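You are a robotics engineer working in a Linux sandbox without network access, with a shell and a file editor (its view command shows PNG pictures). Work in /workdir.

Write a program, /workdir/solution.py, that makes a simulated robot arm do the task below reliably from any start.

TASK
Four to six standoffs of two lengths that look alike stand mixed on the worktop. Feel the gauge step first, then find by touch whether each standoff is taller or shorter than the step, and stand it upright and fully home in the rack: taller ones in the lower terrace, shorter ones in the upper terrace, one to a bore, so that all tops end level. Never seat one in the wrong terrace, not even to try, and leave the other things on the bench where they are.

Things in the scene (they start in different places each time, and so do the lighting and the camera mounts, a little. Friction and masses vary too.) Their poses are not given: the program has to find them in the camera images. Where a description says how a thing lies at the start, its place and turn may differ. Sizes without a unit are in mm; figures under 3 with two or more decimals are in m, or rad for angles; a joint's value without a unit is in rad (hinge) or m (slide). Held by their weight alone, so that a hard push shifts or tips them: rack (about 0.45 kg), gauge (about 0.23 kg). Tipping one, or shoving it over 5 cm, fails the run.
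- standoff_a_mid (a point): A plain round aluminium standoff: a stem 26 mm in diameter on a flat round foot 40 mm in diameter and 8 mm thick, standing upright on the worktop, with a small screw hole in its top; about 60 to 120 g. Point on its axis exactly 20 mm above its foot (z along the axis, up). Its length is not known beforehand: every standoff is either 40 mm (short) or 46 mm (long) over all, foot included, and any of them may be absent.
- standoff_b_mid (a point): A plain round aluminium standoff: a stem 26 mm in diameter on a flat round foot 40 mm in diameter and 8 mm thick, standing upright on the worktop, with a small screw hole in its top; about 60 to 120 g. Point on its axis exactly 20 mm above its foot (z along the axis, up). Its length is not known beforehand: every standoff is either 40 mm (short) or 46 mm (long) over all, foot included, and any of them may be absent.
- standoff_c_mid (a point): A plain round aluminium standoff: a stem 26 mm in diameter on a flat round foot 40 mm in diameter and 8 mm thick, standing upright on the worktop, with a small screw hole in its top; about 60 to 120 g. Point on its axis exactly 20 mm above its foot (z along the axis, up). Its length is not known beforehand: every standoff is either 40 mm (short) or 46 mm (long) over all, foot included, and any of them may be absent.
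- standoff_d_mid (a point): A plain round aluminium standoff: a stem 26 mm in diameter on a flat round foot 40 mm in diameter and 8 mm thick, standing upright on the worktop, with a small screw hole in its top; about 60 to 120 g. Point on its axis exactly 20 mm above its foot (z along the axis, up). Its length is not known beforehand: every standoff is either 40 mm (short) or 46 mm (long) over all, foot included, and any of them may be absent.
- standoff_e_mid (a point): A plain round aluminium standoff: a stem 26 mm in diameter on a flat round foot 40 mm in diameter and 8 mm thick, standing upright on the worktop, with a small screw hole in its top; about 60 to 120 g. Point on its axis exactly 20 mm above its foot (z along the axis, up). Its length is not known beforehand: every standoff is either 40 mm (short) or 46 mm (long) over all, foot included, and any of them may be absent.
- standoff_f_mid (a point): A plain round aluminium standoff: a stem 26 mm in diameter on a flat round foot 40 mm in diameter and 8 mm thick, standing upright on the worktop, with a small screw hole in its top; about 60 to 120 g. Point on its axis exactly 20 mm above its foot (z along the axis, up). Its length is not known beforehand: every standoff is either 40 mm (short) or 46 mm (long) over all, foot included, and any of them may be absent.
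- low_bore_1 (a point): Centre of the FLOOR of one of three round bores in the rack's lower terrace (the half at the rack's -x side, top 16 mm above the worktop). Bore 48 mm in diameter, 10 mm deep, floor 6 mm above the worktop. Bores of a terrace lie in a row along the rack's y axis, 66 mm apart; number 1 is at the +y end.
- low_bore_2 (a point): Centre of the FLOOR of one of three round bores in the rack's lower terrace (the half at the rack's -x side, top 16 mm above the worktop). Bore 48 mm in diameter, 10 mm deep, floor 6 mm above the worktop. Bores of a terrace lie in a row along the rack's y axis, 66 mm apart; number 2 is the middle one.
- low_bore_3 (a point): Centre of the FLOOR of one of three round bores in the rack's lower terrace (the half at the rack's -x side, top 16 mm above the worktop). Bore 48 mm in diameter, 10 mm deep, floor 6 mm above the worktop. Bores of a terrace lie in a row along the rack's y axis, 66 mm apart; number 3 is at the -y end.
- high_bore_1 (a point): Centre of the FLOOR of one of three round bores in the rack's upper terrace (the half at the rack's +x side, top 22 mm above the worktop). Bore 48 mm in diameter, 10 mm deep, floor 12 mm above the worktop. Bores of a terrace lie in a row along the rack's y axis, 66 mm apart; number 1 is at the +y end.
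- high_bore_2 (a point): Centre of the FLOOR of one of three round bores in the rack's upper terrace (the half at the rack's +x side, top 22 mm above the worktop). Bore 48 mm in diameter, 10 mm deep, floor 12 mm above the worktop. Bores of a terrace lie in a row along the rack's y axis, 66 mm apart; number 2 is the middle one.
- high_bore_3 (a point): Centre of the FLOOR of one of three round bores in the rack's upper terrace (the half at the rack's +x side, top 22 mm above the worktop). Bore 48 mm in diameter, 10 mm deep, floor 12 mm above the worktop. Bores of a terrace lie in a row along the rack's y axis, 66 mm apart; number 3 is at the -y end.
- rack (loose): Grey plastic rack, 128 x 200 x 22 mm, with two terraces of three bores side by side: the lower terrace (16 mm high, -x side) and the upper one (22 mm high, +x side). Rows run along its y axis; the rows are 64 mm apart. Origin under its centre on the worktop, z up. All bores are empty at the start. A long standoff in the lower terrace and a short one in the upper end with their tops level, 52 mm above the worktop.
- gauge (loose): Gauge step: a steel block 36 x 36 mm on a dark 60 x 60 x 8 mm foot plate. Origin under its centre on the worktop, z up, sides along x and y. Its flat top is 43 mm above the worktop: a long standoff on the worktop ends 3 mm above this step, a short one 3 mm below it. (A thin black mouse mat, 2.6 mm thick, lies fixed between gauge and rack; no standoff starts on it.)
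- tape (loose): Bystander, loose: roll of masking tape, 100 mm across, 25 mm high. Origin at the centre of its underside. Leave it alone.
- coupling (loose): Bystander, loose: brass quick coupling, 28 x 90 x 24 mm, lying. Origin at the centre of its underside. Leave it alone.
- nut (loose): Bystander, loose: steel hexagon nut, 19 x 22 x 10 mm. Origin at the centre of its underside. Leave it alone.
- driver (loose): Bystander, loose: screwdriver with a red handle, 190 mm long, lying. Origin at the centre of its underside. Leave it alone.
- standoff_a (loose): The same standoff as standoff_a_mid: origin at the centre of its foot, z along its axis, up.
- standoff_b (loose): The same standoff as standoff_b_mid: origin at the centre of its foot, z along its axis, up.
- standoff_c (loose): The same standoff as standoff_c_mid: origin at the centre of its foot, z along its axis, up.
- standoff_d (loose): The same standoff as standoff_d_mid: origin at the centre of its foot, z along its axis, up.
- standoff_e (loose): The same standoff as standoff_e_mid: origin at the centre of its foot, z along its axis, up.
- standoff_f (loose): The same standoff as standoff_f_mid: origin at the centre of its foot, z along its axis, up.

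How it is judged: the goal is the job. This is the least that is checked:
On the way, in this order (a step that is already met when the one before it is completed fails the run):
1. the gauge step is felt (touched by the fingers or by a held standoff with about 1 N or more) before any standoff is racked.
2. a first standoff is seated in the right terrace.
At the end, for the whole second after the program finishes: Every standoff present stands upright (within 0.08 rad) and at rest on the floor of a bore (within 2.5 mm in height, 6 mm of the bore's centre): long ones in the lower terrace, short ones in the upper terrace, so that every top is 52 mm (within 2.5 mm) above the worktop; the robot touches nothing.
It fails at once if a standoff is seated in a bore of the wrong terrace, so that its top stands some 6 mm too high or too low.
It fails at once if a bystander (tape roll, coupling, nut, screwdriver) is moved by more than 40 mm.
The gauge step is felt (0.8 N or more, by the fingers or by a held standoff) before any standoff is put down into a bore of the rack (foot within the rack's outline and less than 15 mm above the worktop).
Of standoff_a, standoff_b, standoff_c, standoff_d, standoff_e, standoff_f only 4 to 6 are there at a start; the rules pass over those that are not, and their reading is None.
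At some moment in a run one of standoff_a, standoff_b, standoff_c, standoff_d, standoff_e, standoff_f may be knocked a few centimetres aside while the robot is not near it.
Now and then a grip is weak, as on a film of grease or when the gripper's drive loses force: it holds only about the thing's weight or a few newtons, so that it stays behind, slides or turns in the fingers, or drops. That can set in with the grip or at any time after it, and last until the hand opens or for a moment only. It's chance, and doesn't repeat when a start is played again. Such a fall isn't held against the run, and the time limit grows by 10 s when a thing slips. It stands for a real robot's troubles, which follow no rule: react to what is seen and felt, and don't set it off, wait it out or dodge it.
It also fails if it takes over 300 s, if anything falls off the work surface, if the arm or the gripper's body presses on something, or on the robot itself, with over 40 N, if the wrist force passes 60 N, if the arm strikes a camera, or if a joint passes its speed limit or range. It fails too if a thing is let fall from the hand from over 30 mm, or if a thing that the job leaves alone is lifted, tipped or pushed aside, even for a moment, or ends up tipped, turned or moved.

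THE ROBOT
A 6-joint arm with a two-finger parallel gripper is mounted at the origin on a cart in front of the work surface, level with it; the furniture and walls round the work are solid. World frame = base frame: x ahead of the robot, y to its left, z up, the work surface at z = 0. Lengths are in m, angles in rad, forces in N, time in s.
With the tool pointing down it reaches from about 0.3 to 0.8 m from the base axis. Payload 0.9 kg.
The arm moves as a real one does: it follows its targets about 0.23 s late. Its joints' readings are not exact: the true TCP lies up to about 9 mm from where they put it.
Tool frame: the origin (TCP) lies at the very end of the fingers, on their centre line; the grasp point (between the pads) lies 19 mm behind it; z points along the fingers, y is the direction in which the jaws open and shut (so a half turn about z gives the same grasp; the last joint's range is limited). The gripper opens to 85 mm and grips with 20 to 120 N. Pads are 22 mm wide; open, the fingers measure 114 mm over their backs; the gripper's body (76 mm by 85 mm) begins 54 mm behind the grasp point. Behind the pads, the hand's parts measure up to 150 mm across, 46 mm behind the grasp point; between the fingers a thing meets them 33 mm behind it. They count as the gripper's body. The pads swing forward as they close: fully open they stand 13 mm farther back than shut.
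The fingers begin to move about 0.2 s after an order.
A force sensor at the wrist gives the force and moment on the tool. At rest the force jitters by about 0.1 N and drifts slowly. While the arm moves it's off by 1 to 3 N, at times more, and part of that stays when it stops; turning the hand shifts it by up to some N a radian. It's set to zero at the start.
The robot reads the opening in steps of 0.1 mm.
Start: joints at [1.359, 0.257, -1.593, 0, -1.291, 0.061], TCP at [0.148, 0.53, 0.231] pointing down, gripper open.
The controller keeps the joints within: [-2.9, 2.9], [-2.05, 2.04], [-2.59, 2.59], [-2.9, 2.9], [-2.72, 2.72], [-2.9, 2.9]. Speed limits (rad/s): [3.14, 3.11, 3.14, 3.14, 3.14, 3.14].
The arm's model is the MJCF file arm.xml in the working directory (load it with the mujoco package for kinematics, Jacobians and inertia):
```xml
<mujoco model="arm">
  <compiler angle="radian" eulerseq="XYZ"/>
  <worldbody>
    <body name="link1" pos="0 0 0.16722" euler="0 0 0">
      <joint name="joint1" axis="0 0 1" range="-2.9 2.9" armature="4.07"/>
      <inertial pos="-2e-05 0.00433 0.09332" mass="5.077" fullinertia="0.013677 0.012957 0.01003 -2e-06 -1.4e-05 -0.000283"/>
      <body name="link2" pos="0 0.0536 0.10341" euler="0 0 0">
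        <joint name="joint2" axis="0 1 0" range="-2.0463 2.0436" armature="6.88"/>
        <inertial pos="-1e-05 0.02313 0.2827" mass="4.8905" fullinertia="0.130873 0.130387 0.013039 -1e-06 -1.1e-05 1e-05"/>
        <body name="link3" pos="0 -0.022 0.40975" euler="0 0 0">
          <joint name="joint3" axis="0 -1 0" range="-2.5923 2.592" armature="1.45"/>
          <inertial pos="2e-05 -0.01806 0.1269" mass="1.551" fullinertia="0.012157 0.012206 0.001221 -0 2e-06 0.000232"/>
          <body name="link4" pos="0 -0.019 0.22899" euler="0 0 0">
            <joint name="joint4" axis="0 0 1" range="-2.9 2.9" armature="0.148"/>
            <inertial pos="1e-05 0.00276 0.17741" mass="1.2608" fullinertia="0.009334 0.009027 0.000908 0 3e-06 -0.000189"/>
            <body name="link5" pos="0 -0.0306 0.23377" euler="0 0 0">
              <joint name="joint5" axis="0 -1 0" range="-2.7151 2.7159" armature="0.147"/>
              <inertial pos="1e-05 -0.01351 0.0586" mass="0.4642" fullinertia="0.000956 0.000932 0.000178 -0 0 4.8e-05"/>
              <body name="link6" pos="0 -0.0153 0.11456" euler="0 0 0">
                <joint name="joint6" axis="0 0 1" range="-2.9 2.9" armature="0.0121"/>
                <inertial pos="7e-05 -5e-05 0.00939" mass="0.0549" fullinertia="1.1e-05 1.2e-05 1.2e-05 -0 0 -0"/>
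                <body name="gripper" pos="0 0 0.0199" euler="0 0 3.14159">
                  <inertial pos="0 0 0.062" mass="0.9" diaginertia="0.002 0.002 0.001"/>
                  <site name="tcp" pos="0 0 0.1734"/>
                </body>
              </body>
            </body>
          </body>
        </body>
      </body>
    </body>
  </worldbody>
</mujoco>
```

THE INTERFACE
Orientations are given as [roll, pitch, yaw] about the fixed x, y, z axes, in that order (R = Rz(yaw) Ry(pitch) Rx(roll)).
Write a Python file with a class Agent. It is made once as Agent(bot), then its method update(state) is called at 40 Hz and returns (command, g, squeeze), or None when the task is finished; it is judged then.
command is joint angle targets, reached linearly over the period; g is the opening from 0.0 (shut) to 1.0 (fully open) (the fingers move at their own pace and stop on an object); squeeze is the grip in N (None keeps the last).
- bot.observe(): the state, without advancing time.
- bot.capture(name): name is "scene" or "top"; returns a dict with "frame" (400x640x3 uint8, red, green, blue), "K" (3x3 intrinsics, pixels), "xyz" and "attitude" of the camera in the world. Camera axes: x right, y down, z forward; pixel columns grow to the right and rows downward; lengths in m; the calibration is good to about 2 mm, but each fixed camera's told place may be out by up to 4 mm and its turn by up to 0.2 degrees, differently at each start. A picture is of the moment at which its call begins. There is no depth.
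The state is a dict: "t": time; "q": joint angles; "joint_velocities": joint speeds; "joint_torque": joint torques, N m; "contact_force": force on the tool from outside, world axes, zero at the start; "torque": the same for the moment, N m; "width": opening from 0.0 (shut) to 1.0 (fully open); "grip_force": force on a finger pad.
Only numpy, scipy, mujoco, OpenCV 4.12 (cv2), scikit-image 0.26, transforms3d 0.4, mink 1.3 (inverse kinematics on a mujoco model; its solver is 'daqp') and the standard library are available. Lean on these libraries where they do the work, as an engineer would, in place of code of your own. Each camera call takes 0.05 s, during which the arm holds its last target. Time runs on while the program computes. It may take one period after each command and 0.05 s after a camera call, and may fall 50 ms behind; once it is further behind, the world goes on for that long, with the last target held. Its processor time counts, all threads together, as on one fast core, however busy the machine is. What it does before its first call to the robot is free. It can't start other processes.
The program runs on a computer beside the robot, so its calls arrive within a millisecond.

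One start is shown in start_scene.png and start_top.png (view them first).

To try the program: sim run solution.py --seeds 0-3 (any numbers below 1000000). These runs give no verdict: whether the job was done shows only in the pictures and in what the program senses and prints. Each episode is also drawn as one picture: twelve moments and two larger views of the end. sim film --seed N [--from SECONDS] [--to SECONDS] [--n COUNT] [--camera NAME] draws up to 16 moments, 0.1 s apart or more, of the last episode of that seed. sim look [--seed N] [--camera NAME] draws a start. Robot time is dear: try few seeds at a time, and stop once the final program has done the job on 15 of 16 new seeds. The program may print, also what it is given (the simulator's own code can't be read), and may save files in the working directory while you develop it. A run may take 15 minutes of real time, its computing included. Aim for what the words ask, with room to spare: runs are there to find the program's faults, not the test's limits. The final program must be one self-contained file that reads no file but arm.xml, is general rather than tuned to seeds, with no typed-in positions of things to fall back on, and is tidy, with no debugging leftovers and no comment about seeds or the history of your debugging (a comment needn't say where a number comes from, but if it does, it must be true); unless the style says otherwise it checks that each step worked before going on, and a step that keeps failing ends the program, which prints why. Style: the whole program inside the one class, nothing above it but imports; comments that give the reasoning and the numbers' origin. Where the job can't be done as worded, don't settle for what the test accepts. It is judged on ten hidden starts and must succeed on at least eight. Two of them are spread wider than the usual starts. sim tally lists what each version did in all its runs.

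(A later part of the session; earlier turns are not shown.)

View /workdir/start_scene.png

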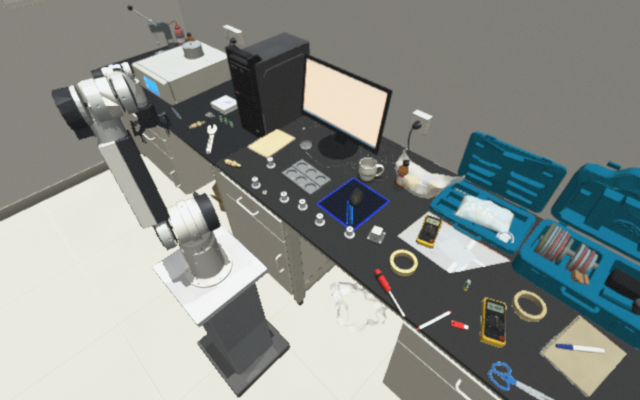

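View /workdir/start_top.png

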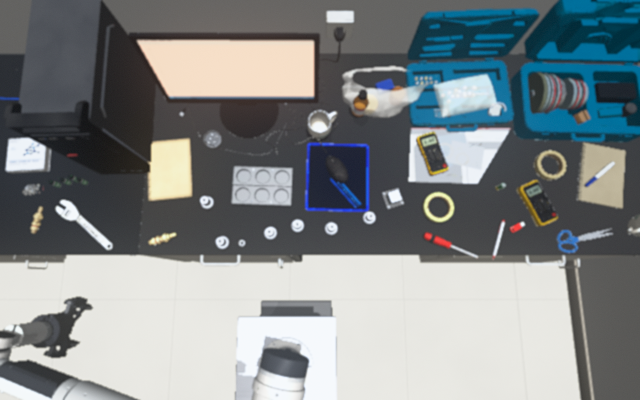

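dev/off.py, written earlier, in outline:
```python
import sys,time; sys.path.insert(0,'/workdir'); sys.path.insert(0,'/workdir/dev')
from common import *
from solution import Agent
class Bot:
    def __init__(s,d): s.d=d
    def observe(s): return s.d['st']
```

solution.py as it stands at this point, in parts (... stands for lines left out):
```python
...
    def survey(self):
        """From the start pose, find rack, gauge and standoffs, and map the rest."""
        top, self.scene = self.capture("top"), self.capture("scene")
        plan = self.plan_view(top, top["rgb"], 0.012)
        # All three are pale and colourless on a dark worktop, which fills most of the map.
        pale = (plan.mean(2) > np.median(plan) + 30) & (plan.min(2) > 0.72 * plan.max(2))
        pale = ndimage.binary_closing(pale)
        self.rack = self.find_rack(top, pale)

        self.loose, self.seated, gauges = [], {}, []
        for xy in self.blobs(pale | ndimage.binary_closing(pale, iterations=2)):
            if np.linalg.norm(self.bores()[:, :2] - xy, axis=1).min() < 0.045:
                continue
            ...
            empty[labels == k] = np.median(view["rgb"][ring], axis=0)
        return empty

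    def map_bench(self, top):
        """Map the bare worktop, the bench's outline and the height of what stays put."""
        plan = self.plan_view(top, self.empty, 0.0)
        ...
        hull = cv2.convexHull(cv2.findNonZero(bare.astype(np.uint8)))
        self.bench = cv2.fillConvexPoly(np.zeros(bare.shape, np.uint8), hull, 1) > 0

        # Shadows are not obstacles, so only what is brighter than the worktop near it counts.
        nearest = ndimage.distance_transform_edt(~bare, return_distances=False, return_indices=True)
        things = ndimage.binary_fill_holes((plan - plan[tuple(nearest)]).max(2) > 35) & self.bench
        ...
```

```bash
cd /workdir; python3 - <<'E'
s=open('solution.py').read()
s=s.replace('''        plan = self.plan_view(top, top["rgb"], 0.012)
        # All three''','''        # The bench is what lies behind the front outline of the bare worktop.
        outline = cv2.convexHull(cv2.findNonZero(self.bare(top, top["rgb"]).astype(np.uint8)))
        inside = cv2.fillConvexPoly(np.zeros(self.GRID.shape[:2], np.uint8), outline, 1)
        self.bench = np.maximum.accumulate(inside, axis=0) > 0
        plan = self.plan_view(top, top["rgb"], 0.012)
        # All three''')
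s=s.replace("pale = ndimage.binary_closing(pale)\n","pale = ndimage.binary_closing(pale & self.bench, iterations=2)\n")
s=s.replace("self.blobs(pale | ndimage.binary_closing(pale, iterations=2))","self.blobs(pale)")
a=s.index("    def map_bench"); b=s.index("        # Shadows are not obstacles")
s=s[:a]+'''    def bare(self, top, image):
        """Bare worktop: the largest area without edges. The mat's border shuts the mat out."""
        plan = self.plan_view(top, image, 0.0)
        edges = ndimage.gaussian_gradient_magnitude(plan, 1.0, axes=(0, 1)).max(2) > 2.5
        labels, _ = ndimage.label(ndimage.binary_opening(~edges, iterations=2))
        return labels == 1 + np.bincount(labels.ravel())[1:].argmax()

    def map_bench(self, top):
        """Map the room on the bare worktop and the height of what stays put."""
        plan, bare = self.plan_view(top, self.empty, 0.0), self.bare(top, self.empty)
        self.room = ndimage.distance_transform_edt(bare) * self.CELL
'''+s[b:]
open('solution.py','w').write(s)
E
cat > dev/stats.py <<'E'
from off import *
class A(Agent):
    def say(s,t): pass
    def fit(s,views,solid,guess):
        p,m,sh=super().fit(views,solid,guess)
        if len(sh)==12: s.rec.append('  S %s m %.2f top/gr %.1f foot/gr %.1f hole/top %.2f foot/top %.2f side/top %.2f'%(p,m,sh[2]/sh[0],np.median(sh[4:])/sh[0],sh[3]/sh[2],np.median(sh[4:])/sh[2],sh[1]/sh[2]))
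        elif m<.3 or abs(p[1])<.25 : s.rec.append('  %s %s m %.2f %s'%('G' if p[1]<-.2 else 'R',p,m,sh))
        return p,m,sh
for i,d in enumerate(load()):
    a=A(Bot(d)); a.rec=[]; t=time.process_time()
    try: a.survey()
    except RuntimeError as e: print(e)
    print(i,len(a.loose),a.gauge,round(time.process_time()-t,1)); print('\n'.join(a.rec))
E
OMP_NUM_THREADS=1 python3 dev/stats.py
```

```text
0 4 [ 0.518 -0.359  0.022] 1.5
  R [0.564 0.071 0.017] m 0.17 [0.089 0.115 0.445 0.003 0.447]
  R [0.566 0.071 0.331] m 0.27 [0.107 0.876 0.437 0.046 0.443]
  S [ 0.625 -0.437] m 0.40 top/gr 1.0 foot/gr 1.1 hole/top 1.01 foot/top 1.09 side/top 1.02
  S [0.749 0.268] m 0.66 top/gr 1.4 foot/gr 1.4 hole/top 0.82 foot/top 0.97 side/top 0.95
  S [ 0.525 -0.367] m 0.30 top/gr 4.2 foot/gr 3.8 hole/top 1.14 foot/top 0.92 side/top 1.03
  G [ 0.518 -0.359  0.001] m 0.13 [0.085 0.139 0.722 0.216 0.582]
  G [ 0.518 -0.359  0.001] m 0.13 [0.085 0.139 0.721 0.218 0.598]
  G [ 0.518 -0.359  0.001] m 0.13 [0.085 0.141 0.721 0.216 0.585]
  S [ 0.404 -0.248] m 0.10 top/gr 8.0 foot/gr 8.1 hole/top -0.02 foot/top 1.02 side/top 0.24
  S [ 0.42 -0.05] m 0.08 top/gr 8.0 foot/gr 7.9 hole/top -0.04 foot/top 0.99 side/top 0.37
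  S [ 0.394 -0.178] m 0.09 top/gr 7.7 foot/gr 7.8 hole/top 0.04 foot/top 1.02 side/top 0.27
  S [0.564 0.222] m 0.10 top/gr 7.3 foot/gr 5.3 hole/top 0.01 foot/top 0.74 side/top 0.31
  S [ 0.785 -0.1  ] m 0.31 top/gr 4.9 foot/gr 2.6 hole/top 0.71 foot/top 0.53 side/top 0.68
  R [ 0.784 -0.096 -0.022] m 0.50 [0.157 0.354 0.885 0.257 0.332]
  R [ 0.784 -0.097  0.011] m 0.52 [0.21  0.301 0.898 0.288 0.125]
  R [ 0.782 -0.099  0.013] m 0.46 [0.147 0.289 0.889 0.271 0.095]
  S [ 0.77  -0.443] m 0.39 top/gr 4.4 foot/gr 4.0 hole/top 0.81 foot/top 0.92 side/top 1.05
  S [ 0.743 -0.49 ] m 0.63 top/gr 1.9 foot/gr 1.8 hole/top 1.73 foot/top 0.96 side/top 1.48
1 5 [ 0.567 -0.339  0.18 ] 1.7
  R [ 0.605  0.181 -0.017] m 0.18 [0.078 0.201 0.484 0.003 0.494]
  R [0.605 0.181 0.298] m 0.32 [0.118 0.345 0.48  0.019 0.492]
  S [ 0.631 -0.447] m 0.43 top/gr 1.0 foot/gr 1.2 hole/top 1.14 foot/top 1.15 side/top 1.00
  S [ 0.631 -0.577] m 0.86 top/gr 0.9 foot/gr 0.9 hole/top 1.08 foot/top 1.06 side/top 1.01
  S [0.752 0.262] m 0.67 top/gr 1.5 foot/gr 1.5 hole/top 0.98 foot/top 1.02 side/top 0.93
  S [ 0.571 -0.342] m 0.36 top/gr 3.4 foot/gr 2.3 hole/top 0.87 foot/top 0.67 side/top 1.01
  G [ 0.567 -0.339  0.005] m 0.09 [0.063 0.159 0.668 0.203 0.523]
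  G [ 0.567 -0.339  0.005] m 0.09 [0.064 0.162 0.668 0.202 0.524]
  S [ 0.447 -0.279] m 0.09 top/gr 8.9 foot/gr 9.2 hole/top -0.01 foot/top 1.03 side/top 0.39
  S [0.532 0.025] m 0.11 top/gr 7.9 foot/gr 7.8 hole/top 0.05 foot/top 0.99 side/top 0.27
  S [0.394 0.159] m 0.13 top/gr 7.6 foot/gr 7.0 hole/top -0.12 foot/top 0.93 side/top 0.18
  S [ 0.425 -0.12 ] m 0.08 top/gr 8.6 foot/gr 8.3 hole/top -0.08 foot/top 0.97 side/top 0.29
  S [0.451 0.325] m 0.11 top/gr 9.8 foot/gr 9.9 hole/top -0.05 foot/top 1.01 side/top 0.34
  S [ 0.787 -0.109] m 0.25 top/gr 6.3 foot/gr 2.8 hole/top 0.66 foot/top 0.44 side/top 0.64
  R [ 0.793 -0.109 -0.025] m 0.34 [0.096 0.597 0.889 0.261 0.237]
  R [ 0.789 -0.109 -0.016] m 0.46 [0.153 0.365 0.916 0.318 0.204]
  R [ 0.792 -0.11   0.023] m 0.33 [0.095 0.575 0.888 0.249 0.211]
  S [ 0.773 -0.448] m 0.51 top/gr 2.8 foot/gr 1.6 hole/top 0.72 foot/top 0.58 side/top 1.20
  S [ 0.747 -0.497] m 0.59 top/gr 2.4 foot/gr 1.9 hole/top 1.42 foot/top 0.79 side/top 1.32
2 6 [ 0.527 -0.355  0.272] 1.6
  R [0.59  0.155 0.009] m 0.28 [ 0.107  0.11   0.513 -0.198  0.497]
  R [0.591 0.156 0.324] m 0.42 [ 0.129  0.632  0.5   -0.105  0.491]
  S [ 0.63  -0.582] m 0.93 top/gr 1.0 foot/gr 1.0 hole/top 0.76 foot/top 0.93 side/top 0.93
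  S [ 0.634 -0.441] m 0.52 top/gr 1.1 foot/gr 1.1 hole/top 1.05 foot/top 1.08 side/top 1.06
  S [0.756 0.266] m 0.64 top/gr 1.4 foot/gr 1.6 hole/top 0.88 foot/top 1.11 side/top 1.01
  S [ 0.534 -0.361] m 0.32 top/gr 3.1 foot/gr 2.7 hole/top 1.11 foot/top 0.86 side/top 1.06
  G [ 0.527 -0.355  0.008] m 0.14 [0.079 0.299 0.755 0.202 0.565]
  G [ 0.526 -0.355  0.008] m 0.14 [0.078 0.298 0.755 0.205 0.571]
  S [ 0.464 -0.418] m 0.10 top/gr 9.2 foot/gr 9.5 hole/top -0.05 foot/top 1.03 side/top 0.58
  S [0.392 0.321] m 0.14 top/gr 7.7 foot/gr 6.7 hole/top 0.02 foot/top 0.87 side/top 0.18
  S [0.45  0.257] m 0.11 top/gr 9.7 foot/gr 9.7 hole/top 0.04 foot/top 1.01 side/top 0.29
  S [0.471 0.033] m 0.10 top/gr 7.8 foot/gr 6.5 hole/top 0.06 foot/top 0.84 side/top 0.25
  S [ 0.434 -0.032] m 0.08 top/gr 7.7 foot/gr 7.7 hole/top -0.01 foot/top 1.00 side/top 0.40
  S [ 0.451 -0.135] m 0.11 top/gr 7.7 foot/gr 7.2 hole/top -0.04 foot/top 0.93 side/top 0.37
  S [ 0.791 -0.098] m 0.41 top/gr 2.6 foot/gr 2.6 hole/top 0.70 foot/top 0.97 side/top 1.11
  R [ 0.781 -0.098 -0.022] m 0.82 [0.329 0.258 0.544 0.147 0.251]
  R [ 0.779 -0.094  0.   ] m 0.88 [0.408 0.132 0.498 0.2   0.664]
  R [ 0.779 -0.093  0.02 ] m 0.82 [0.365 0.155 0.519 0.157 0.217]
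  S [ 0.775 -0.444] m 0.51 top/gr 3.2 foot/gr 2.3 hole/top 0.66 foot/top 0.73 side/top 1.12
  S [ 0.748 -0.496] m 0.68 top/gr 1.6 foot/gr 1.4 hole/top 1.23 foot/top 0.87 side/top 1.23
7 standoffs are in the picture, not four to six
3 7 [ 0.461 -0.32   0.332] 1.3
  R [0.524 0.137 0.001] m 0.20 [ 0.075  0.131  0.374 -0.038  0.374]
  R [0.525 0.138 0.316] m 0.31 [ 0.09   0.5    0.37  -0.009  0.372]
  S [ 0.635 -0.441] m 0.43 top/gr 1.1 foot/gr 1.0 hole/top 1.07 foot/top 0.99 side/top 0.96
  S [ 0.633 -0.597] m 0.39 top/gr 1.3 foot/gr 1.0 hole/top 1.06 foot/top 0.78 side/top 0.78
  S [0.754 0.264] m 0.64 top/gr 1.4 foot/gr 1.4 hole/top 0.93 foot/top 1.06 side/top 0.99
  S [ 0.466 -0.326] m 0.24 top/gr 2.9 foot/gr 2.6 hole/top 1.02 foot/top 0.89 side/top 1.03
  G [ 0.461 -0.32   0.01 ] m 0.07 [0.063 0.24  0.633 0.194 0.49 ]
  G [ 0.461 -0.32   0.01 ] m 0.08 [0.063 0.238 0.632 0.194 0.492]
  S [ 0.462 -0.413] m 0.12 top/gr 7.0 foot/gr 6.4 hole/top -0.04 foot/top 0.92 side/top 0.40
  S [0.401 0.222] m 0.10 top/gr 9.3 foot/gr 9.0 hole/top -0.02 foot/top 0.97 side/top 0.30
  S [0.415 0.309] m 0.11 top/gr 10.1 foot/gr 9.9 hole/top -0.12 foot/top 0.97 side/top 0.32
  S [ 0.418 -0.153] m 0.10 top/gr 9.3 foot/gr 9.2 hole/top -0.06 foot/top 1.00 side/top 0.51
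  S [ 0.538 -0.023] m 0.11 top/gr 8.1 foot/gr 7.2 hole/top -0.05 foot/top 0.88 side/top 0.31
  S [ 0.45  -0.064] m 0.09 top/gr 9.2 foot/gr 9.5 hole/top -0.09 foot/top 1.03 side/top 0.36
  S [ 0.788 -0.105] m 0.27 top/gr 6.1 foot/gr 2.6 hole/top 0.58 foot/top 0.43 side/top 0.49
  S [ 0.773 -0.446] m 0.48 top/gr 3.4 foot/gr 2.1 hole/top 0.73 foot/top 0.62 side/top 1.10
  S [ 0.746 -0.503] m 0.80 top/gr 1.1 foot/gr 0.8 hole/top 0.97 foot/top 0.74 side/top 0.94
4 6 [ 0.538 -0.353 -0.281] 1.9
  R [ 0.595  0.122 -0.018] m 0.16 [0.113 0.187 0.652 0.024 0.66 ]
  R [0.595 0.122 0.297] m 0.29 [0.152 0.567 0.643 0.064 0.656]
  S [ 0.63  -0.439] m 0.37 top/gr 1.0 foot/gr 1.2 hole/top 1.05 foot/top 1.18 side/top 1.12
  S [ 0.627 -0.596] m 0.38 top/gr 1.3 foot/gr 1.0 hole/top 1.03 foot/top 0.79 side/top 0.80
  S [0.75  0.263] m 0.62 top/gr 1.5 foot/gr 1.4 hole/top 0.99 foot/top 0.98 side/top 0.90
  S [ 0.542 -0.359] m 0.37 top/gr 3.9 foot/gr 3.4 hole/top 0.86 foot/top 0.86 side/top 0.96
  G [ 0.538 -0.353 -0.008] m 0.13 [0.107 0.253 1.012 0.267 0.944]
  G [ 0.538 -0.353 -0.008] m 0.13 [0.107 0.252 1.012 0.266 0.944]
  S [0.467 0.089] m 0.13 top/gr 6.2 foot/gr 6.5 hole/top 0.12 foot/top 1.06 side/top 0.36
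  S [0.392 0.239] m 0.10 top/gr 7.3 foot/gr 8.1 hole/top 0.20 foot/top 1.11 side/top 0.45
  S [ 0.497 -0.013] m 0.14 top/gr 6.1 foot/gr 6.3 hole/top 0.25 foot/top 1.03 side/top 0.37
  S [0.453 0.27 ] m 0.11 top/gr 7.8 foot/gr 8.4 hole/top 0.18 foot/top 1.07 side/top 0.45
  S [ 0.439 -0.179] m 0.11 top/gr 6.5 foot/gr 7.1 hole/top 0.27 foot/top 1.10 side/top 0.47
  S [ 0.422 -0.296] m 0.16 top/gr 6.2 foot/gr 6.4 hole/top 0.08 foot/top 1.05 side/top 0.27
  S [ 0.769 -0.448] m 0.46 top/gr 3.7 foot/gr 3.0 hole/top 0.77 foot/top 0.80 side/top 1.00
  S [ 0.789 -0.107] m 0.28 top/gr 5.4 foot/gr 2.9 hole/top 0.72 foot/top 0.53 side/top 0.79
  R [ 0.791 -0.106 -0.023] m 0.39 [0.115 0.703 1.018 0.27  0.324]
  R [ 0.787 -0.108  0.004] m 0.48 [0.165 0.271 1.048 0.424 0.41 ]
  R [ 0.792 -0.108  0.019] m 0.38 [0.101 0.737 0.997 0.262 0.357]
  S [ 0.741 -0.495] m 0.61 top/gr 2.0 foot/gr 1.8 hole/top 0.93 foot/top 0.90 side/top 1.09
5 5 [ 0.566 -0.37  -0.108] 1.5
  R [0.588 0.174 0.002] m 0.17 [ 0.148  0.229  0.665 -0.047  0.671]
  R [0.589 0.175 0.318] m 0.34 [0.192 0.768 0.651 0.025 0.666]
  S [ 0.633 -0.444] m 0.43 top/gr 1.0 foot/gr 1.2 hole/top 0.95 foot/top 1.18 side/top 1.16
  S [ 0.63  -0.584] m 0.91 top/gr 1.0 foot/gr 1.0 hole/top 0.77 foot/top 0.93 side/top 0.91
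  S [0.753 0.265] m 0.62 top/gr 1.4 foot/gr 1.4 hole/top 1.02 foot/top 0.99 side/top 0.98
  S [ 0.573 -0.378] m 0.35 top/gr 3.5 foot/gr 3.7 hole/top 1.13 foot/top 1.07 side/top 1.02
  G [ 0.566 -0.37  -0.003] m 0.13 [0.13  0.285 1.    0.287 0.968]
  G [ 0.566 -0.37  -0.003] m 0.13 [0.131 0.284 1.    0.287 0.97 ]
  G [ 0.566 -0.37  -0.003] m 0.13 [0.131 0.287 0.999 0.286 0.922]
  S [0.465 0.382] m 0.12 top/gr 7.1 foot/gr 7.1 hole/top 0.16 foot/top 1.00 side/top 0.36
  S [ 0.451 -0.231] m 0.11 top/gr 5.5 foot/gr 6.0 hole/top 0.12 foot/top 1.09 side/top 0.46
  S [ 0.423 -0.166] m 0.08 top/gr 5.4 foot/gr 5.9 hole/top 0.20 foot/top 1.08 side/top 0.36
  S [0.444 0.028] m 0.09 top/gr 5.7 foot/gr 5.9 hole/top 0.13 foot/top 1.03 side/top 0.38
  S [ 0.774 -0.448] m 0.52 top/gr 3.0 foot/gr 1.9 hole/top 0.68 foot/top 0.62 side/top 1.03
  S [ 0.789 -0.102] m 0.31 top/gr 4.9 foot/gr 2.5 hole/top 0.58 foot/top 0.50 side/top 0.57
6 6 [ 0.558 -0.366  0.143] 1.8
  R [ 0.603  0.103 -0.001] m 0.17 [ 0.115  0.129  0.607 -0.032  0.612]
  R [0.605 0.103 0.314] m 0.31 [0.133 0.962 0.593 0.037 0.606]
  S [ 0.625 -0.596] m 0.36 top/gr 1.2 foot/gr 1.0 hole/top 0.98 foot/top 0.84 side/top 0.83
  S [0.748 0.262] m 0.65 top/gr 1.4 foot/gr 1.4 hole/top 1.15 foot/top 1.01 side/top 0.96
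  S [ 0.56  -0.368] m 0.48 top/gr 2.7 foot/gr 1.5 hole/top 0.69 foot/top 0.54 side/top 0.94
  G [ 0.559 -0.366 -0.001] m 0.30 [0.115 0.235 0.946 0.345 0.415]
  G [ 0.558 -0.366  0.004] m 0.10 [0.104 0.207 0.959 0.312 0.906]
  G [ 0.558 -0.366  0.004] m 0.10 [0.106 0.207 0.959 0.312 0.903]
  S [0.513 0.252] m 0.12 top/gr 7.3 foot/gr 7.7 hole/top 0.21 foot/top 1.05 side/top 0.37
  S [ 0.439 -0.305] m 0.11 top/gr 6.4 foot/gr 7.0 hole/top 0.19 foot/top 1.09 side/top 0.46
  S [0.453 0.104] m 0.15 top/gr 5.8 foot/gr 6.1 hole/top 0.14 foot/top 1.05 side/top 0.29
  S [ 0.418 -0.125] m 0.09 top/gr 6.2 foot/gr 7.2 hole/top 0.34 foot/top 1.16 side/top 0.46
  S [0.388 0.178] m 0.12 top/gr 6.7 foot/gr 7.2 hole/top 0.17 foot/top 1.08 side/top 0.42
  S [ 0.433 -0.198] m 0.11 top/gr 6.2 foot/gr 7.2 hole/top 0.31 foot/top 1.16 side/top 0.43
  S [ 0.784 -0.103] m 0.27 top/gr 4.8 foot/gr 2.9 hole/top 0.77 foot/top 0.62 side/top 0.82
  R [ 0.792 -0.106 -0.024] m 0.39 [0.121 0.91  0.972 0.416 0.447]
  R [ 0.783 -0.107  0.003] m 0.52 [0.184 0.286 1.052 0.5   0.299]
  R [ 0.791 -0.106  0.021] m 0.36 [0.115 0.881 0.975 0.365 0.254]
  S [ 0.765 -0.45 ] m 0.47 top/gr 3.3 foot/gr 3.5 hole/top 0.89 foot/top 1.05 side/top 1.08
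  S [ 0.739 -0.494] m 0.57 top/gr 2.4 foot/gr 2.0 hole/top 1.53 foot/top 0.85 side/top 1.39
7 6 [ 0.537 -0.39   0.263] 1.3
  R [0.603 0.061 0.012] m 0.17 [ 0.115  0.156  0.549 -0.058  0.554]
  R [0.604 0.061 0.326] m 0.29 [0.14  1.13  0.536 0.007 0.549]
  S [ 0.633 -0.595] m 0.42 top/gr 1.3 foot/gr 1.0 hole/top 0.99 foot/top 0.80 side/top 0.80
  S [0.753 0.268] m 0.64 top/gr 1.4 foot/gr 1.4 hole/top 1.14 foot/top 1.01 side/top 1.07
  S [ 0.542 -0.393] m 0.39 top/gr 3.6 foot/gr 2.5 hole/top 0.77 foot/top 0.69 side/top 0.93
  G [ 0.537 -0.39   0.008] m 0.08 [0.099 0.163 0.892 0.283 0.767]
  G [ 0.537 -0.39   0.008] m 0.09 [0.1   0.163 0.893 0.285 0.769]
  S [0.407 0.275] m 0.12 top/gr 7.9 foot/gr 8.3 hole/top 0.13 foot/top 1.05 side/top 0.38
  S [ 0.402 -0.267] m 0.13 top/gr 6.3 foot/gr 6.6 hole/top 0.09 foot/top 1.04 side/top 0.21
  S [0.471 0.191] m 0.15 top/gr 6.5 foot/gr 6.8 hole/top 0.20 foot/top 1.05 side/top 0.28
  S [0.447 0.034] m 0.10 top/gr 7.0 foot/gr 7.5 hole/top 0.19 foot/top 1.08 side/top 0.49
  S [ 0.436 -0.099] m 0.10 top/gr 6.5 foot/gr 7.2 hole/top 0.33 foot/top 1.11 side/top 0.52
  S [ 0.788 -0.103] m 0.28 top/gr 7.0 foot/gr 3.1 hole/top 0.58 foot/top 0.44 side/top 0.53
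  S [ 0.773 -0.442] m 0.55 top/gr 2.6 foot/gr 1.9 hole/top 0.62 foot/top 0.72 side/top 1.09
  S [ 0.749 -0.494] m 0.60 top/gr 2.2 foot/gr 1.7 hole/top 1.52 foot/top 0.80 side/top 1.34
8 5 [ 0.535 -0.36   0.211] 1.7
  R [ 0.592  0.089 -0.015] m 0.15 [0.097 0.209 0.419 0.134 0.423]
  R [0.593 0.089 0.3  ] m 0.26 [0.118 0.641 0.413 0.161 0.421]
  S [ 0.634 -0.442] m 0.64 top/gr 0.9 foot/gr 1.0 hole/top 1.12 foot/top 1.12 side/top 1.03
  S [ 0.631 -0.575] m 0.75 top/gr 0.9 foot/gr 0.9 hole/top 0.97 foot/top 1.02 side/top 0.98
  S [0.752 0.265] m 0.62 top/gr 1.3 foot/gr 1.4 hole/top 0.86 foot/top 1.06 side/top 1.01
  S [ 0.543 -0.366] m 0.36 top/gr 2.9 foot/gr 2.8 hole/top 1.17 foot/top 0.97 side/top 1.06
  G [ 0.535 -0.36   0.006] m 0.10 [0.083 0.186 0.676 0.235 0.573]
  G [ 0.535 -0.36   0.006] m 0.10 [0.084 0.181 0.676 0.236 0.575]
  S [0.418 0.168] m 0.08 top/gr 6.6 foot/gr 6.7 hole/top 0.02 foot/top 1.02 side/top 0.43
  S [0.494 0.229] m 0.09 top/gr 6.9 foot/gr 6.9 hole/top 0.04 foot/top 1.00 side/top 0.43
  S [ 0.43  -0.341] m 0.11 top/gr 8.3 foot/gr 7.7 hole/top 0.12 foot/top 0.92 side/top 0.40
  S [ 0.434 -0.005] m 0.08 top/gr 7.5 foot/gr 7.6 hole/top 0.09 foot/top 1.01 side/top 0.56
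  S [ 0.439 -0.25 ] m 0.10 top/gr 7.2 foot/gr 7.0 hole/top 0.13 foot/top 0.97 side/top 0.40
  S [ 0.788 -0.105] m 0.27 top/gr 4.6 foot/gr 2.7 hole/top 0.70 foot/top 0.59 side/top 0.73
  R [ 0.796 -0.106 -0.025] m 0.32 [0.139 0.773 0.885 0.375 0.314]
  R [ 0.789 -0.106  0.   ] m 0.48 [0.198 0.317 0.924 0.45  0.142]
  R [ 0.794 -0.105  0.022] m 0.33 [0.129 0.702 0.884 0.35  0.197]
  S [ 0.771 -0.445] m 0.46 top/gr 3.8 foot/gr 2.8 hole/top 0.71 foot/top 0.74 side/top 1.06
  S [ 0.744 -0.493] m 0.56 top/gr 2.4 foot/gr 2.0 hole/top 0.96 foot/top 0.86 side/top 1.12
9 6 [ 0.519 -0.381  0.341] 1.6
  R [ 0.587  0.059 -0.004] m 0.31 [ 0.106 -0.114  0.396 -0.267  0.379]
  R [0.589 0.06  0.311] m 0.48 [ 0.105  0.463  0.385 -0.189  0.369]
  S [ 0.623 -0.596] m 0.48 top/gr 1.2 foot/gr 1.0 hole/top 1.04 foot/top 0.82 side/top 0.85
  S [0.744 0.265] m 0.63 top/gr 1.4 foot/gr 1.6 hole/top 1.02 foot/top 1.16 side/top 1.06
  S [ 0.526 -0.387] m 0.23 top/gr 3.5 foot/gr 3.1 hole/top 1.00 foot/top 0.88 side/top 1.01
  G [ 0.519 -0.381  0.01 ] m 0.14 [0.069 0.339 0.832 0.179 0.592]
  G [ 0.519 -0.381  0.01 ] m 0.14 [0.071 0.324 0.832 0.18  0.594]
  S [0.441 0.293] m 0.10 top/gr 8.2 foot/gr 6.6 hole/top -0.02 foot/top 0.80 side/top 0.25
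  S [0.402 0.135] m 0.12 top/gr 7.9 foot/gr 6.3 hole/top -0.17 foot/top 0.79 side/top 0.21
  S [ 0.438 -0.339] m 0.14 top/gr 7.8 foot/gr 5.6 hole/top 0.01 foot/top 0.72 side/top 0.38
  S [ 0.403 -0.193] m 0.08 top/gr 8.7 foot/gr 8.2 hole/top 0.00 foot/top 0.94 side/top 0.45
  S [ 0.442 -0.052] m 0.08 top/gr 8.8 foot/gr 9.0 hole/top -0.06 foot/top 1.02 side/top 0.34
  S [0.441 0.071] m 0.10 top/gr 9.0 foot/gr 8.2 hole/top -0.16 foot/top 0.91 side/top 0.32
  S [ 0.784 -0.107] m 0.40 top/gr 2.5 foot/gr 1.9 hole/top 0.77 foot/top 0.76 side/top 0.91
< truncated 11 characters > -0.107 -0.023] m 0.43 [0.118 0.525 0.509 0.318 0.396]
  R [ 0.783 -0.107  0.006] m 0.66 [0.158 0.288 0.556 0.349 0.228]
  R [ 0.79  -0.107  0.022] m 0.42 [0.107 0.525 0.506 0.31  0.382]
  S [ 0.768 -0.449] m 0.42 top/gr 4.4 foot/gr 2.9 hole/top 0.83 foot/top 0.66 side/top 1.03
  S [ 0.741 -0.496] m 0.70 top/gr 1.5 foot/gr 1.4 hole/top 1.88 foot/top 0.90 side/top 1.48
10 5 [ 0.558 -0.335  0.288] 1.9
  R [ 0.615  0.123 -0.024] m 0.16 [ 0.136  0.265  0.736 -0.023  0.744]
  R [0.615 0.123 0.291] m 0.31 [0.178 0.677 0.725 0.03  0.741]
  S [ 0.63  -0.442] m 0.38 top/gr 1.0 foot/gr 1.1 hole/top 1.04 foot/top 1.06 side/top 1.00
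  S [ 0.629 -0.598] m 0.44 top/gr 1.2 foot/gr 1.0 hole/top 1.00 foot/top 0.82 side/top 0.83
  S [0.75  0.265] m 0.62 top/gr 1.5 foot/gr 1.5 hole/top 0.95 foot/top 1.01 side/top 0.88
  S [ 0.566 -0.341] m 0.28 top/gr 3.5 foot/gr 3.5 hole/top 0.95 foot/top 1.01 side/top 0.95
  G [ 0.558 -0.335  0.009] m 0.14 [0.104 0.348 1.027 0.267 0.973]
  G [ 0.558 -0.335  0.009] m 0.14 [0.102 0.36  1.025 0.264 0.976]
  S [0.5  0.28] m 0.17 top/gr 6.7 foot/gr 6.8 hole/top 0.16 foot/top 1.03 side/top 0.44
  S [ 0.422 -0.248] m 0.13 top/gr 5.8 foot/gr 6.5 hole/top 0.31 foot/top 1.11 side/top 0.57
  S [0.476 0.026] m 0.13 top/gr 6.1 foot/gr 6.6 hole/top 0.25 foot/top 1.09 side/top 0.55
  S [ 0.452 -0.178] m 0.15 top/gr 5.6 foot/gr 6.2 hole/top 0.22 foot/top 1.10 side/top 0.48
  S [ 0.414 -0.064] m 0.11 top/gr 5.8 foot/gr 6.4 hole/top 0.37 foot/top 1.11 side/top 0.61
  S [ 0.788 -0.105] m 0.30 top/gr 4.6 foot/gr 2.9 hole/top 0.68 foot/top 0.62 side/top 0.74
  R [ 0.796 -0.106 -0.027] m 0.35 [0.119 0.884 0.975 0.381 0.428]
  R [ 0.787 -0.108  0.001] m 0.51 [0.19  0.277 1.042 0.479 0.336]
  R [ 0.794 -0.106  0.021] m 0.34 [0.104 0.817 0.985 0.334 0.307]
  S [ 0.771 -0.449] m 0.47 top/gr 3.8 foot/gr 2.6 hole/top 0.77 foot/top 0.67 side/top 0.98
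  S [ 0.745 -0.496] m 0.55 top/gr 2.3 foot/gr 1.8 hole/top 1.57 foot/top 0.79 side/top 1.38
11 5 [ 0.547 -0.385  0.365] 1.7
  R [0.616 0.141 0.017] m 0.17 [ 0.136  0.082  0.758 -0.239  0.768]
  R [0.618 0.142 0.332] m 0.34 [ 0.161  1.344  0.735 -0.129  0.755]
  S [ 0.635 -0.439] m 0.36 top/gr 1.0 foot/gr 1.2 hole/top 0.99 foot/top 1.15 side/top 1.14
  S [ 0.634 -0.595] m 0.48 top/gr 1.2 foot/gr 1.0 hole/top 1.09 foot/top 0.83 side/top 0.83
  S [0.756 0.266] m 0.63 top/gr 1.4 foot/gr 1.4 hole/top 0.88 foot/top 1.01 side/top 0.93
  S [ 0.556 -0.393] m 0.33 top/gr 3.8 foot/gr 3.7 hole/top 1.08 foot/top 0.99 side/top 1.03
  G [ 0.547 -0.385  0.011] m 0.13 [0.102 0.23  0.965 0.235 0.886]
  G [ 0.547 -0.386  0.011] m 0.14 [0.104 0.218 0.967 0.239 0.895]
  S [0.492 0.189] m 0.12 top/gr 8.8 foot/gr 7.0 hole/top 0.09 foot/top 0.79 side/top 0.35
  S [0.487 0.071] m 0.15 top/gr 7.1 foot/gr 6.5 hole/top 0.11 foot/top 0.91 side/top 0.29
  S [ 0.456 -0.002] m 0.12 top/gr 7.2 foot/gr 7.3 hole/top 0.20 foot/top 1.02 side/top 0.39
  S [ 0.469 -0.097] m 0.11 top/gr 6.9 foot/gr 7.5 hole/top 0.25 foot/top 1.09 side/top 0.37
  S [ 0.75  -0.494] m 0.58 top/gr 2.1 foot/gr 1.8 hole/top 1.59 foot/top 0.84 side/top 1.32
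  S [ 0.776 -0.444] m 0.53 top/gr 3.3 foot/gr 1.9 hole/top 0.64 foot/top 0.58 side/top 0.95
  S [ 0.79  -0.104] m 0.27 top/gr 7.3 foot/gr 2.4 hole/top 0.57 foot/top 0.33 side/top 0.41
7 standoffs are in the picture, not four to six
12 7 [ 0.449 -0.317  0.34 ] 1.3
  R [ 0.529  0.177 -0.018] m 0.22 [ 0.102  0.21   0.518 -0.008  0.52 ]
  R [0.529 0.177 0.297] m 0.32 [0.136 0.261 0.515 0.013 0.519]
  S [0.753 0.265] m 0.62 top/gr 1.6 foot/gr 1.6 hole/top 0.85 foot/top 1.02 side/top 0.84
  S [ 0.454 -0.323] m 0.32 top/gr 3.0 foot/gr 3.3 hole/top 0.98 foot/top 1.10 side/top 0.96
  G [ 0.449 -0.317  0.01 ] m 0.14 [0.088 0.342 1.04  0.315 0.989]
  G [ 0.449 -0.317  0.01 ] m 0.15 [0.086 0.343 1.039 0.312 0.99 ]
  S [0.487 0.03 ] m 0.13 top/gr 6.5 foot/gr 7.3 hole/top 0.26 foot/top 1.11 side/top 0.52
  S [0.415 0.19 ] m 0.15 top/gr 6.1 foot/gr 6.6 hole/top 0.12 foot/top 1.08 side/top 0.42
  S [ 0.426 -0.208] m 0.12 top/gr 6.3 foot/gr 7.0 hole/top 0.27 foot/top 1.12 side/top 0.46
  S [ 0.452 -0.047] m 0.13 top/gr 6.2 foot/gr 7.2 hole/top 0.33 foot/top 1.15 side/top 0.44
  S [0.393 0.358] m 0.12 top/gr 8.4 foot/gr 9.1 hole/top 0.10 foot/top 1.09 side/top 0.46
  S [ 0.414 -0.138] m 0.12 top/gr 6.7 foot/gr 7.9 hole/top 0.35 foot/top 1.18 side/top 0.44
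  S [ 0.787 -0.104] m 0.29 top/gr 5.8 foot/gr 2.4 hole/top 0.50 foot/top 0.42 side/top 0.51
  S [ 0.771 -0.447] m 0.41 top/gr 4.0 foot/gr 3.6 hole/top 0.81 foot/top 0.91 side/top 1.05
  S [ 0.745 -0.493] m 0.63 top/gr 1.9 foot/gr 1.7 hole/top 1.71 foot/top 0.90 side/top 1.43
13 6 [ 0.539 -0.341 -0.237] 1.4
  R [0.614 0.178 0.016] m 0.18 [0.088 0.194 0.406 0.176 0.404]
  R [0.615 0.178 0.33 ] m 0.31 [0.114 0.654 0.397 0.213 0.402]
  S [ 0.635 -0.442] m 0.64 top/gr 0.8 foot/gr 0.9 hole/top 1.13 foot/top 1.08 side/top 1.02
  S [0.748 0.271] m 0.70 top/gr 1.3 foot/gr 1.4 hole/top 0.88 foot/top 1.07 side/top 1.04
  S [ 0.545 -0.348] m 0.30 top/gr 3.8 foot/gr 3.5 hole/top 1.17 foot/top 0.92 side/top 1.07
  G [ 0.539 -0.341 -0.007] m 0.12 [0.077 0.245 0.716 0.157 0.553]
  G [ 0.539 -0.341 -0.007] m 0.12 [0.077 0.244 0.716 0.157 0.547]
  S [0.446 0.316] m 0.15 top/gr 6.6 foot/gr 6.6 hole/top -0.10 foot/top 0.99 side/top 0.40
  S [0.481 0.245] m 0.10 top/gr 9.2 foot/gr 9.4 hole/top -0.00 foot/top 1.02 side/top 0.48
  S [0.44  0.069] m 0.10 top/gr 7.0 foot/gr 7.3 hole/top -0.02 foot/top 1.04 side/top 0.46
  S [ 0.437 -0.365] m 0.13 top/gr 7.5 foot/gr 6.0 hole/top -0.11 foot/top 0.81 side/top 0.28
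  S [ 0.457 -0.134] m 0.10 top/gr 9.0 foot/gr 8.8 hole/top -0.01 foot/top 0.98 side/top 0.53
  S [ 0.386 -0.171] m 0.09 top/gr 8.8 foot/gr 8.7 hole/top -0.07 foot/top 0.99 side/top 0.49
  S [ 0.785 -0.102] m 0.29 top/gr 4.9 foot/gr 2.6 hole/top 0.63 foot/top 0.54 side/top 0.65
  R [ 0.795 -0.101 -0.024] m 0.26 [0.105 0.731 0.908 0.395 0.325]
  R [ 0.79  -0.102 -0.004] m 0.39 [ 0.13   0.431  0.941  0.501 -0.139]
  R [ 0.792 -0.102  0.024] m 0.27 [0.089 0.646 0.906 0.378 0.168]
  S [ 0.772 -0.442] m 0.51 top/gr 3.7 foot/gr 2.0 hole/top 0.73 foot/top 0.54 side/top 0.90
  S [ 0.743 -0.497] m 0.79 top/gr 1.1 foot/gr 0.8 hole/top 0.93 foot/top 0.66 side/top 0.90
14 4 [ 0.564 -0.432  0.371] 1.5
  R [ 0.607  0.076 -0.027] m 0.20 [ 0.11   0.175  0.453 -0.023  0.456]
  R [0.607 0.076 0.288] m 0.34 [0.132 0.532 0.446 0.016 0.453]
  S [ 0.633 -0.577] m 0.79 top/gr 0.9 foot/gr 0.9 hole/top 0.99 foot/top 1.02 side/top 0.98
  S [0.754 0.265] m 0.61 top/gr 1.4 foot/gr 1.5 hole/top 0.82 foot/top 1.12 side/top 0.96
  S [ 0.572 -0.438] m 0.34 top/gr 3.7 foot/gr 3.7 hole/top 1.17 foot/top 0.99 side/top 1.07
  G [ 0.564 -0.432  0.011] m 0.26 [0.147 0.198 0.829 0.225 0.697]
  S [0.454 0.352] m 0.13 top/gr 6.6 foot/gr 6.0 hole/top -0.11 foot/top 0.90 side/top 0.33
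  S [0.435 0.042] m 0.09 top/gr 6.9 foot/gr 6.8 hole/top 0.17 foot/top 0.99 side/top 0.40
  S [0.56  0.259] m 0.10 top/gr 9.5 foot/gr 8.2 hole/top 0.08 foot/top 0.86 side/top 0.41
  S [ 0.417 -0.095] m 0.09 top/gr 6.9 foot/gr 6.5 hole/top 0.18 foot/top 0.95 side/top 0.40
  S [ 0.787 -0.104] m 0.26 top/gr 5.3 foot/gr 2.5 hole/top 0.66 foot/top 0.46 side/top 0.48
  R [ 0.798 -0.107 -0.025] m 0.34 [0.124 0.724 0.849 0.315 0.344]
  R [ 0.792 -0.107  0.014] m 0.45 [0.169 0.441 0.892 0.343 0.323]
  R [ 0.792 -0.107  0.022] m 0.35 [0.12  0.546 0.864 0.282 0.225]
  S [ 0.774 -0.447] m 0.52 top/gr 3.0 foot/gr 2.0 hole/top 0.74 foot/top 0.67 side/top 1.10
  S [ 0.749 -0.496] m 0.60 top/gr 1.8 foot/gr 1.7 hole/top 1.71 foot/top 0.93 side/top 1.39
15 4 [ 0.47  -0.332 -0.366] 1.6
  R [ 0.545  0.132 -0.008] m 0.19 [ 0.146  0.268  0.668 -0.008  0.676]
  R [0.545 0.132 0.307] m 0.32 [0.179 0.776 0.659 0.046 0.672]
  S [ 0.631 -0.595] m 0.36 top/gr 1.3 foot/gr 1.0 hole/top 0.97 foot/top 0.79 side/top 0.80
  S [0.749 0.268] m 0.62 top/gr 1.4 foot/gr 1.5 hole/top 0.86 foot/top 1.03 side/top 0.95
  S [ 0.475 -0.339] m 0.28 top/gr 3.1 foot/gr 3.0 hole/top 0.94 foot/top 0.96 side/top 0.96
  G [ 0.47  -0.332 -0.011] m 0.13 [0.139 0.274 1.007 0.325 0.913]
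  G [ 0.47  -0.332 -0.011] m 0.13 [0.139 0.277 1.008 0.324 0.912]
  S [0.475 0.401] m 0.13 top/gr 6.7 foot/gr 7.1 hole/top 0.12 foot/top 1.06 side/top 0.40
  S [0.426 0.214] m 0.13 top/gr 5.3 foot/gr 5.4 hole/top 0.06 foot/top 1.03 side/top 0.36
  S [ 0.433 -0.086] m 0.07 top/gr 5.7 foot/gr 6.0 hole/top 0.29 foot/top 1.05 side/top 0.53
  S [ 0.517 -0.023] m 0.12 top/gr 5.7 foot/gr 5.2 hole/top 0.10 foot/top 0.90 side/top 0.33
  S [ 0.771 -0.443] m 0.48 top/gr 3.2 foot/gr 1.9 hole/top 0.77 foot/top 0.57 side/top 0.96
  S [ 0.789 -0.108] m 0.26 top/gr 4.9 foot/gr 2.6 hole/top 0.78 foot/top 0.52 side/top 0.81
  R [ 0.789 -0.103 -0.02 ] m 0.38 [0.152 0.48  0.992 0.267 0.36 ]
  R [ 0.787 -0.102 -0.005] m 0.47 [0.206 0.225 1.007 0.424 0.223]
  R [ 0.788 -0.103  0.022] m 0.40 [0.158 0.502 0.989 0.264 0.272]
  S [ 0.745 -0.493] m 0.69 top/gr 1.5 foot/gr 1.2 hole/top 1.60 foot/top 0.80 side/top 1.33
16 6 [ 0.448 -0.348 -0.308] 1.2
  R [0.509 0.174 0.022] m 0.15 [0.076 0.159 0.44  0.047 0.443]
  R [0.509 0.175 0.337] m 0.27 [0.096 0.656 0.433 0.079 0.44 ]
  S [0.75  0.267] m 0.65 top/gr 1.4 foot/gr 1.4 hole/top 0.81 foot/top 1.05 side/top 0.94
  S [ 0.453 -0.355] m 0.24 top/gr 3.0 foot/gr 2.5 hole/top 1.06 foot/top 0.82 side/top 1.05
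  G [ 0.448 -0.348 -0.009] m 0.07 [0.065 0.192 0.654 0.214 0.487]
  G [ 0.448 -0.348 -0.009] m 0.07 [0.066 0.193 0.654 0.213 0.486]
  S [ 0.437 -0.004] m 0.10 top/gr 8.4 foot/gr 8.3 hole/top 0.02 foot/top 0.99 side/top 0.46
  S [0.49  0.349] m 0.14 top/gr 9.6 foot/gr 9.2 hole/top -0.02 foot/top 0.96 side/top 0.31
  S [ 0.466 -0.124] m 0.08 top/gr 8.6 foot/gr 8.7 hole/top 0.04 foot/top 1.01 side/top 0.49
  S [ 0.399 -0.179] m 0.09 top/gr 8.5 foot/gr 8.7 hole/top -0.01 foot/top 1.03 side/top 0.30
  S [0.4   0.141] m 0.11 top/gr 8.5 foot/gr 7.4 hole/top -0.06 foot/top 0.88 side/top 0.26
  S [ 0.787 -0.101] m 0.26 top/gr 5.5 foot/gr 2.5 hole/top 0.59 foot/top 0.46 side/top 0.52
  S [ 0.772 -0.443] m 0.44 top/gr 4.0 foot/gr 2.9 hole/top 0.79 foot/top 0.73 side/top 0.97
  S [ 0.744 -0.488] m 0.65 top/gr 1.9 foot/gr 1.7 hole/top 1.15 foot/top 0.88 side/top 1.15
17 6 [ 0.545 -0.339 -0.18 ] 1.7
  R [ 0.586  0.193 -0.016] m 0.18 [ 0.125  0.101  0.512 -0.052  0.517]
  R [0.587 0.193 0.3  ] m 0.34 [ 0.156  0.245  0.503 -0.005  0.514]
  S [ 0.625 -0.439] m 0.41 top/gr 1.0 foot/gr 1.1 hole/top 0.97 foot/top 1.04 side/top 1.00
  S [0.748 0.267] m 0.68 top/gr 1.3 foot/gr 1.4 hole/top 0.94 foot/top 1.04 side/top 0.97
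  S [ 0.552 -0.347] m 0.38 top/gr 3.8 foot/gr 3.7 hole/top 1.17 foot/top 0.97 side/top 1.05
  G [ 0.545 -0.339 -0.005] m 0.10 [0.106 0.176 0.833 0.226 0.724]
  G [ 0.545 -0.339 -0.005] m 0.10 [0.108 0.171 0.834 0.228 0.737]
  G [ 0.545 -0.339 -0.003] m 0.15 [0.111 0.153 0.834 0.237 0.651]
  S [ 0.395 -0.136] m 0.10 top/gr 5.5 foot/gr 6.0 hole/top 0.17 foot/top 1.09 side/top 0.30
  S [ 0.388 -0.278] m 0.11 top/gr 5.9 foot/gr 5.5 hole/top 0.05 foot/top 0.93 side/top 0.29
  S [0.399 0.325] m 0.15 top/gr 5.7 foot/gr 5.2 hole/top -0.03 foot/top 0.91 side/top 0.27
  S [0.479 0.049] m 0.11 top/gr 7.0 foot/gr 6.4 hole/top 0.13 foot/top 0.92 side/top 0.34
  S [0.451 0.127] m 0.14 top/gr 6.4 foot/gr 5.3 hole/top -0.01 foot/top 0.83 side/top 0.26
  S [ 0.451 -0.197] m 0.10 top/gr 6.7 foot/gr 6.9 hole/top 0.05 foot/top 1.03 side/top 0.35
  S [ 0.785 -0.102] m 0.30 top/gr 4.8 foot/gr 3.0 hole/top 0.83 foot/top 0.62 side/top 0.75
  R [ 0.784 -0.106 -0.021] m 0.46 [0.146 0.42  0.924 0.271 0.199]
  R [ 0.782 -0.107  0.002] m 0.49 [0.152 0.177 0.921 0.408 0.134]
  R [ 0.782 -0.106  0.017] m 0.42 [0.126 0.351 0.925 0.253 0.163]
  S [ 0.604 -0.529] m 0.51 top/gr 1.2 foot/gr 1.1 hole/top 0.84 foot/top 0.86 side/top 0.91
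  S [ 0.769 -0.446] m 0.47 top/gr 3.4 foot/gr 2.5 hole/top 0.84 foot/top 0.72 side/top 1.10
  S [ 0.742 -0.493] m 0.60 top/gr 1.8 foot/gr 1.7 hole/top 1.55 foot/top 0.92 side/top 1.36
18 4 [ 0.559 -0.334 -0.049] 1.3
  R [0.608 0.171 0.011] m 0.18 [0.113 0.148 0.426 0.082 0.427]
  R [0.609 0.172 0.326] m 0.32 [0.127 0.628 0.416 0.12  0.424]
  S [ 0.633 -0.443] m 0.70 top/gr 0.9 foot/gr 1.0 hole/top 1.13 foot/top 1.12 side/top 1.06
  S [0.751 0.27 ] m 0.65 top/gr 1.4 foot/gr 1.5 hole/top 1.01 foot/top 1.06 side/top 0.93
  S [ 0.565 -0.34 ] m 0.35 top/gr 3.3 foot/gr 3.1 hole/top 1.05 foot/top 0.92 side/top 1.03
  G [ 0.559 -0.333 -0.002] m 0.12 [0.085 0.227 0.879 0.269 0.73 ]
  G [ 0.559 -0.334 -0.001] m 0.12 [0.081 0.242 0.875 0.263 0.744]
  G [ 0.559 -0.333 -0.002] m 0.12 [0.085 0.234 0.877 0.268 0.735]
  S [0.469 0.377] m 0.12 top/gr 8.0 foot/gr 8.3 hole/top 0.12 foot/top 1.03 side/top 0.43
  S [0.456 0.159] m 0.11 top/gr 6.2 foot/gr 6.2 hole/top 0.10 foot/top 1.01 side/top 0.35
  S [ 0.516 -0.022] m 0.12 top/gr 6.5 foot/gr 6.4 hole/top 0.13 foot/top 0.99 side/top 0.37
  S [ 0.438 -0.281] m 0.16 top/gr 6.5 foot/gr 6.2 hole/top 0.10 foot/top 0.96 side/top 0.31
  S [ 0.79  -0.099] m 0.25 top/gr 5.3 foot/gr 2.7 hole/top 0.70 foot/top 0.51 side/top 0.68
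  R [ 0.797 -0.1   -0.027] m 0.33 [0.11  0.797 0.96  0.355 0.327]
  R [ 0.791 -0.101  0.007] m 0.46 [0.147 0.363 1.009 0.452 0.331]
  R [ 0.794 -0.1    0.022] m 0.32 [0.099 0.702 0.965 0.311 0.211]
  S [ 0.774 -0.441] m 0.48 top/gr 4.0 foot/gr 2.7 hole/top 0.85 foot/top 0.67 side/top 1.02
  S [ 0.746 -0.488] m 0.54 top/gr 2.4 foot/gr 1.9 hole/top 1.24 foot/top 0.79 side/top 1.23
19 6 [ 0.523 -0.337  0.176] 1.5
  R [ 0.595  0.146 -0.02 ] m 0.17 [ 0.123  0.121  0.625 -0.051  0.63 ]
  R [0.596 0.146 0.296] m 0.32 [ 0.159  0.47   0.613 -0.004  0.626]
  S [ 0.624 -0.584] m 0.94 top/gr 1.0 foot/gr 1.0 hole/top 0.78 foot/top 0.94 side/top 0.89
  S [0.752 0.261] m 0.60 top/gr 1.5 foot/gr 1.5 hole/top 1.43 foot/top 1.04 side/top 0.91
  S [ 0.522 -0.336] m 0.56 top/gr 2.1 foot/gr 1.0 hole/top 0.63 foot/top 0.45 side/top 0.90
  G [ 0.523 -0.337  0.005] m 0.15 [0.106 0.285 1.023 0.256 0.894]
  G [ 0.523 -0.337  0.005] m 0.15 [0.105 0.283 1.023 0.256 0.887]
  S [0.413 0.296] m 0.12 top/gr 7.6 foot/gr 7.8 hole/top 0.08 foot/top 1.02 side/top 0.32
  S [ 0.425 -0.404] m 0.12 top/gr 7.7 foot/gr 8.0 hole/top 0.03 foot/top 1.04 side/top 0.31
  S [ 0.482 -0.033] m 0.13 top/gr 6.8 foot/gr 6.6 hole/top 0.26 foot/top 0.96 side/top 0.42
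  S [0.464 0.399] m 0.18 top/gr 6.8 foot/gr 5.9 hole/top 0.01 foot/top 0.86 side/top 0.22
  S [ 0.387 -0.191] m 0.09 top/gr 7.2 foot/gr 8.0 hole/top 0.33 foot/top 1.12 side/top 0.33
  S [0.417 0.048] m 0.12 top/gr 7.1 foot/gr 7.7 hole/top 0.19 foot/top 1.08 side/top 0.27
  S [ 0.789 -0.106] m 0.25 top/gr 5.9 foot/gr 4.1 hole/top 0.75 foot/top 0.69 side/top 0.81
  R [ 0.791 -0.108 -0.03 ] m 0.43 [0.103 0.67  0.958 0.266 0.27 ]
  R [ 0.785 -0.108  0.003] m 0.49 [0.159 0.179 0.994 0.375 0.354]
  R [ 0.787 -0.107  0.018] m 0.42 [0.104 0.514 0.971 0.238 0.167]
  S [ 0.772 -0.451] m 0.46 top/gr 4.4 foot/gr 2.8 hole/top 0.85 foot/top 0.64 side/top 1.03
  S [ 0.745 -0.498] m 0.58 top/gr 2.2 foot/gr 1.7 hole/top 1.54 foot/top 0.78 side/top 1.34
```

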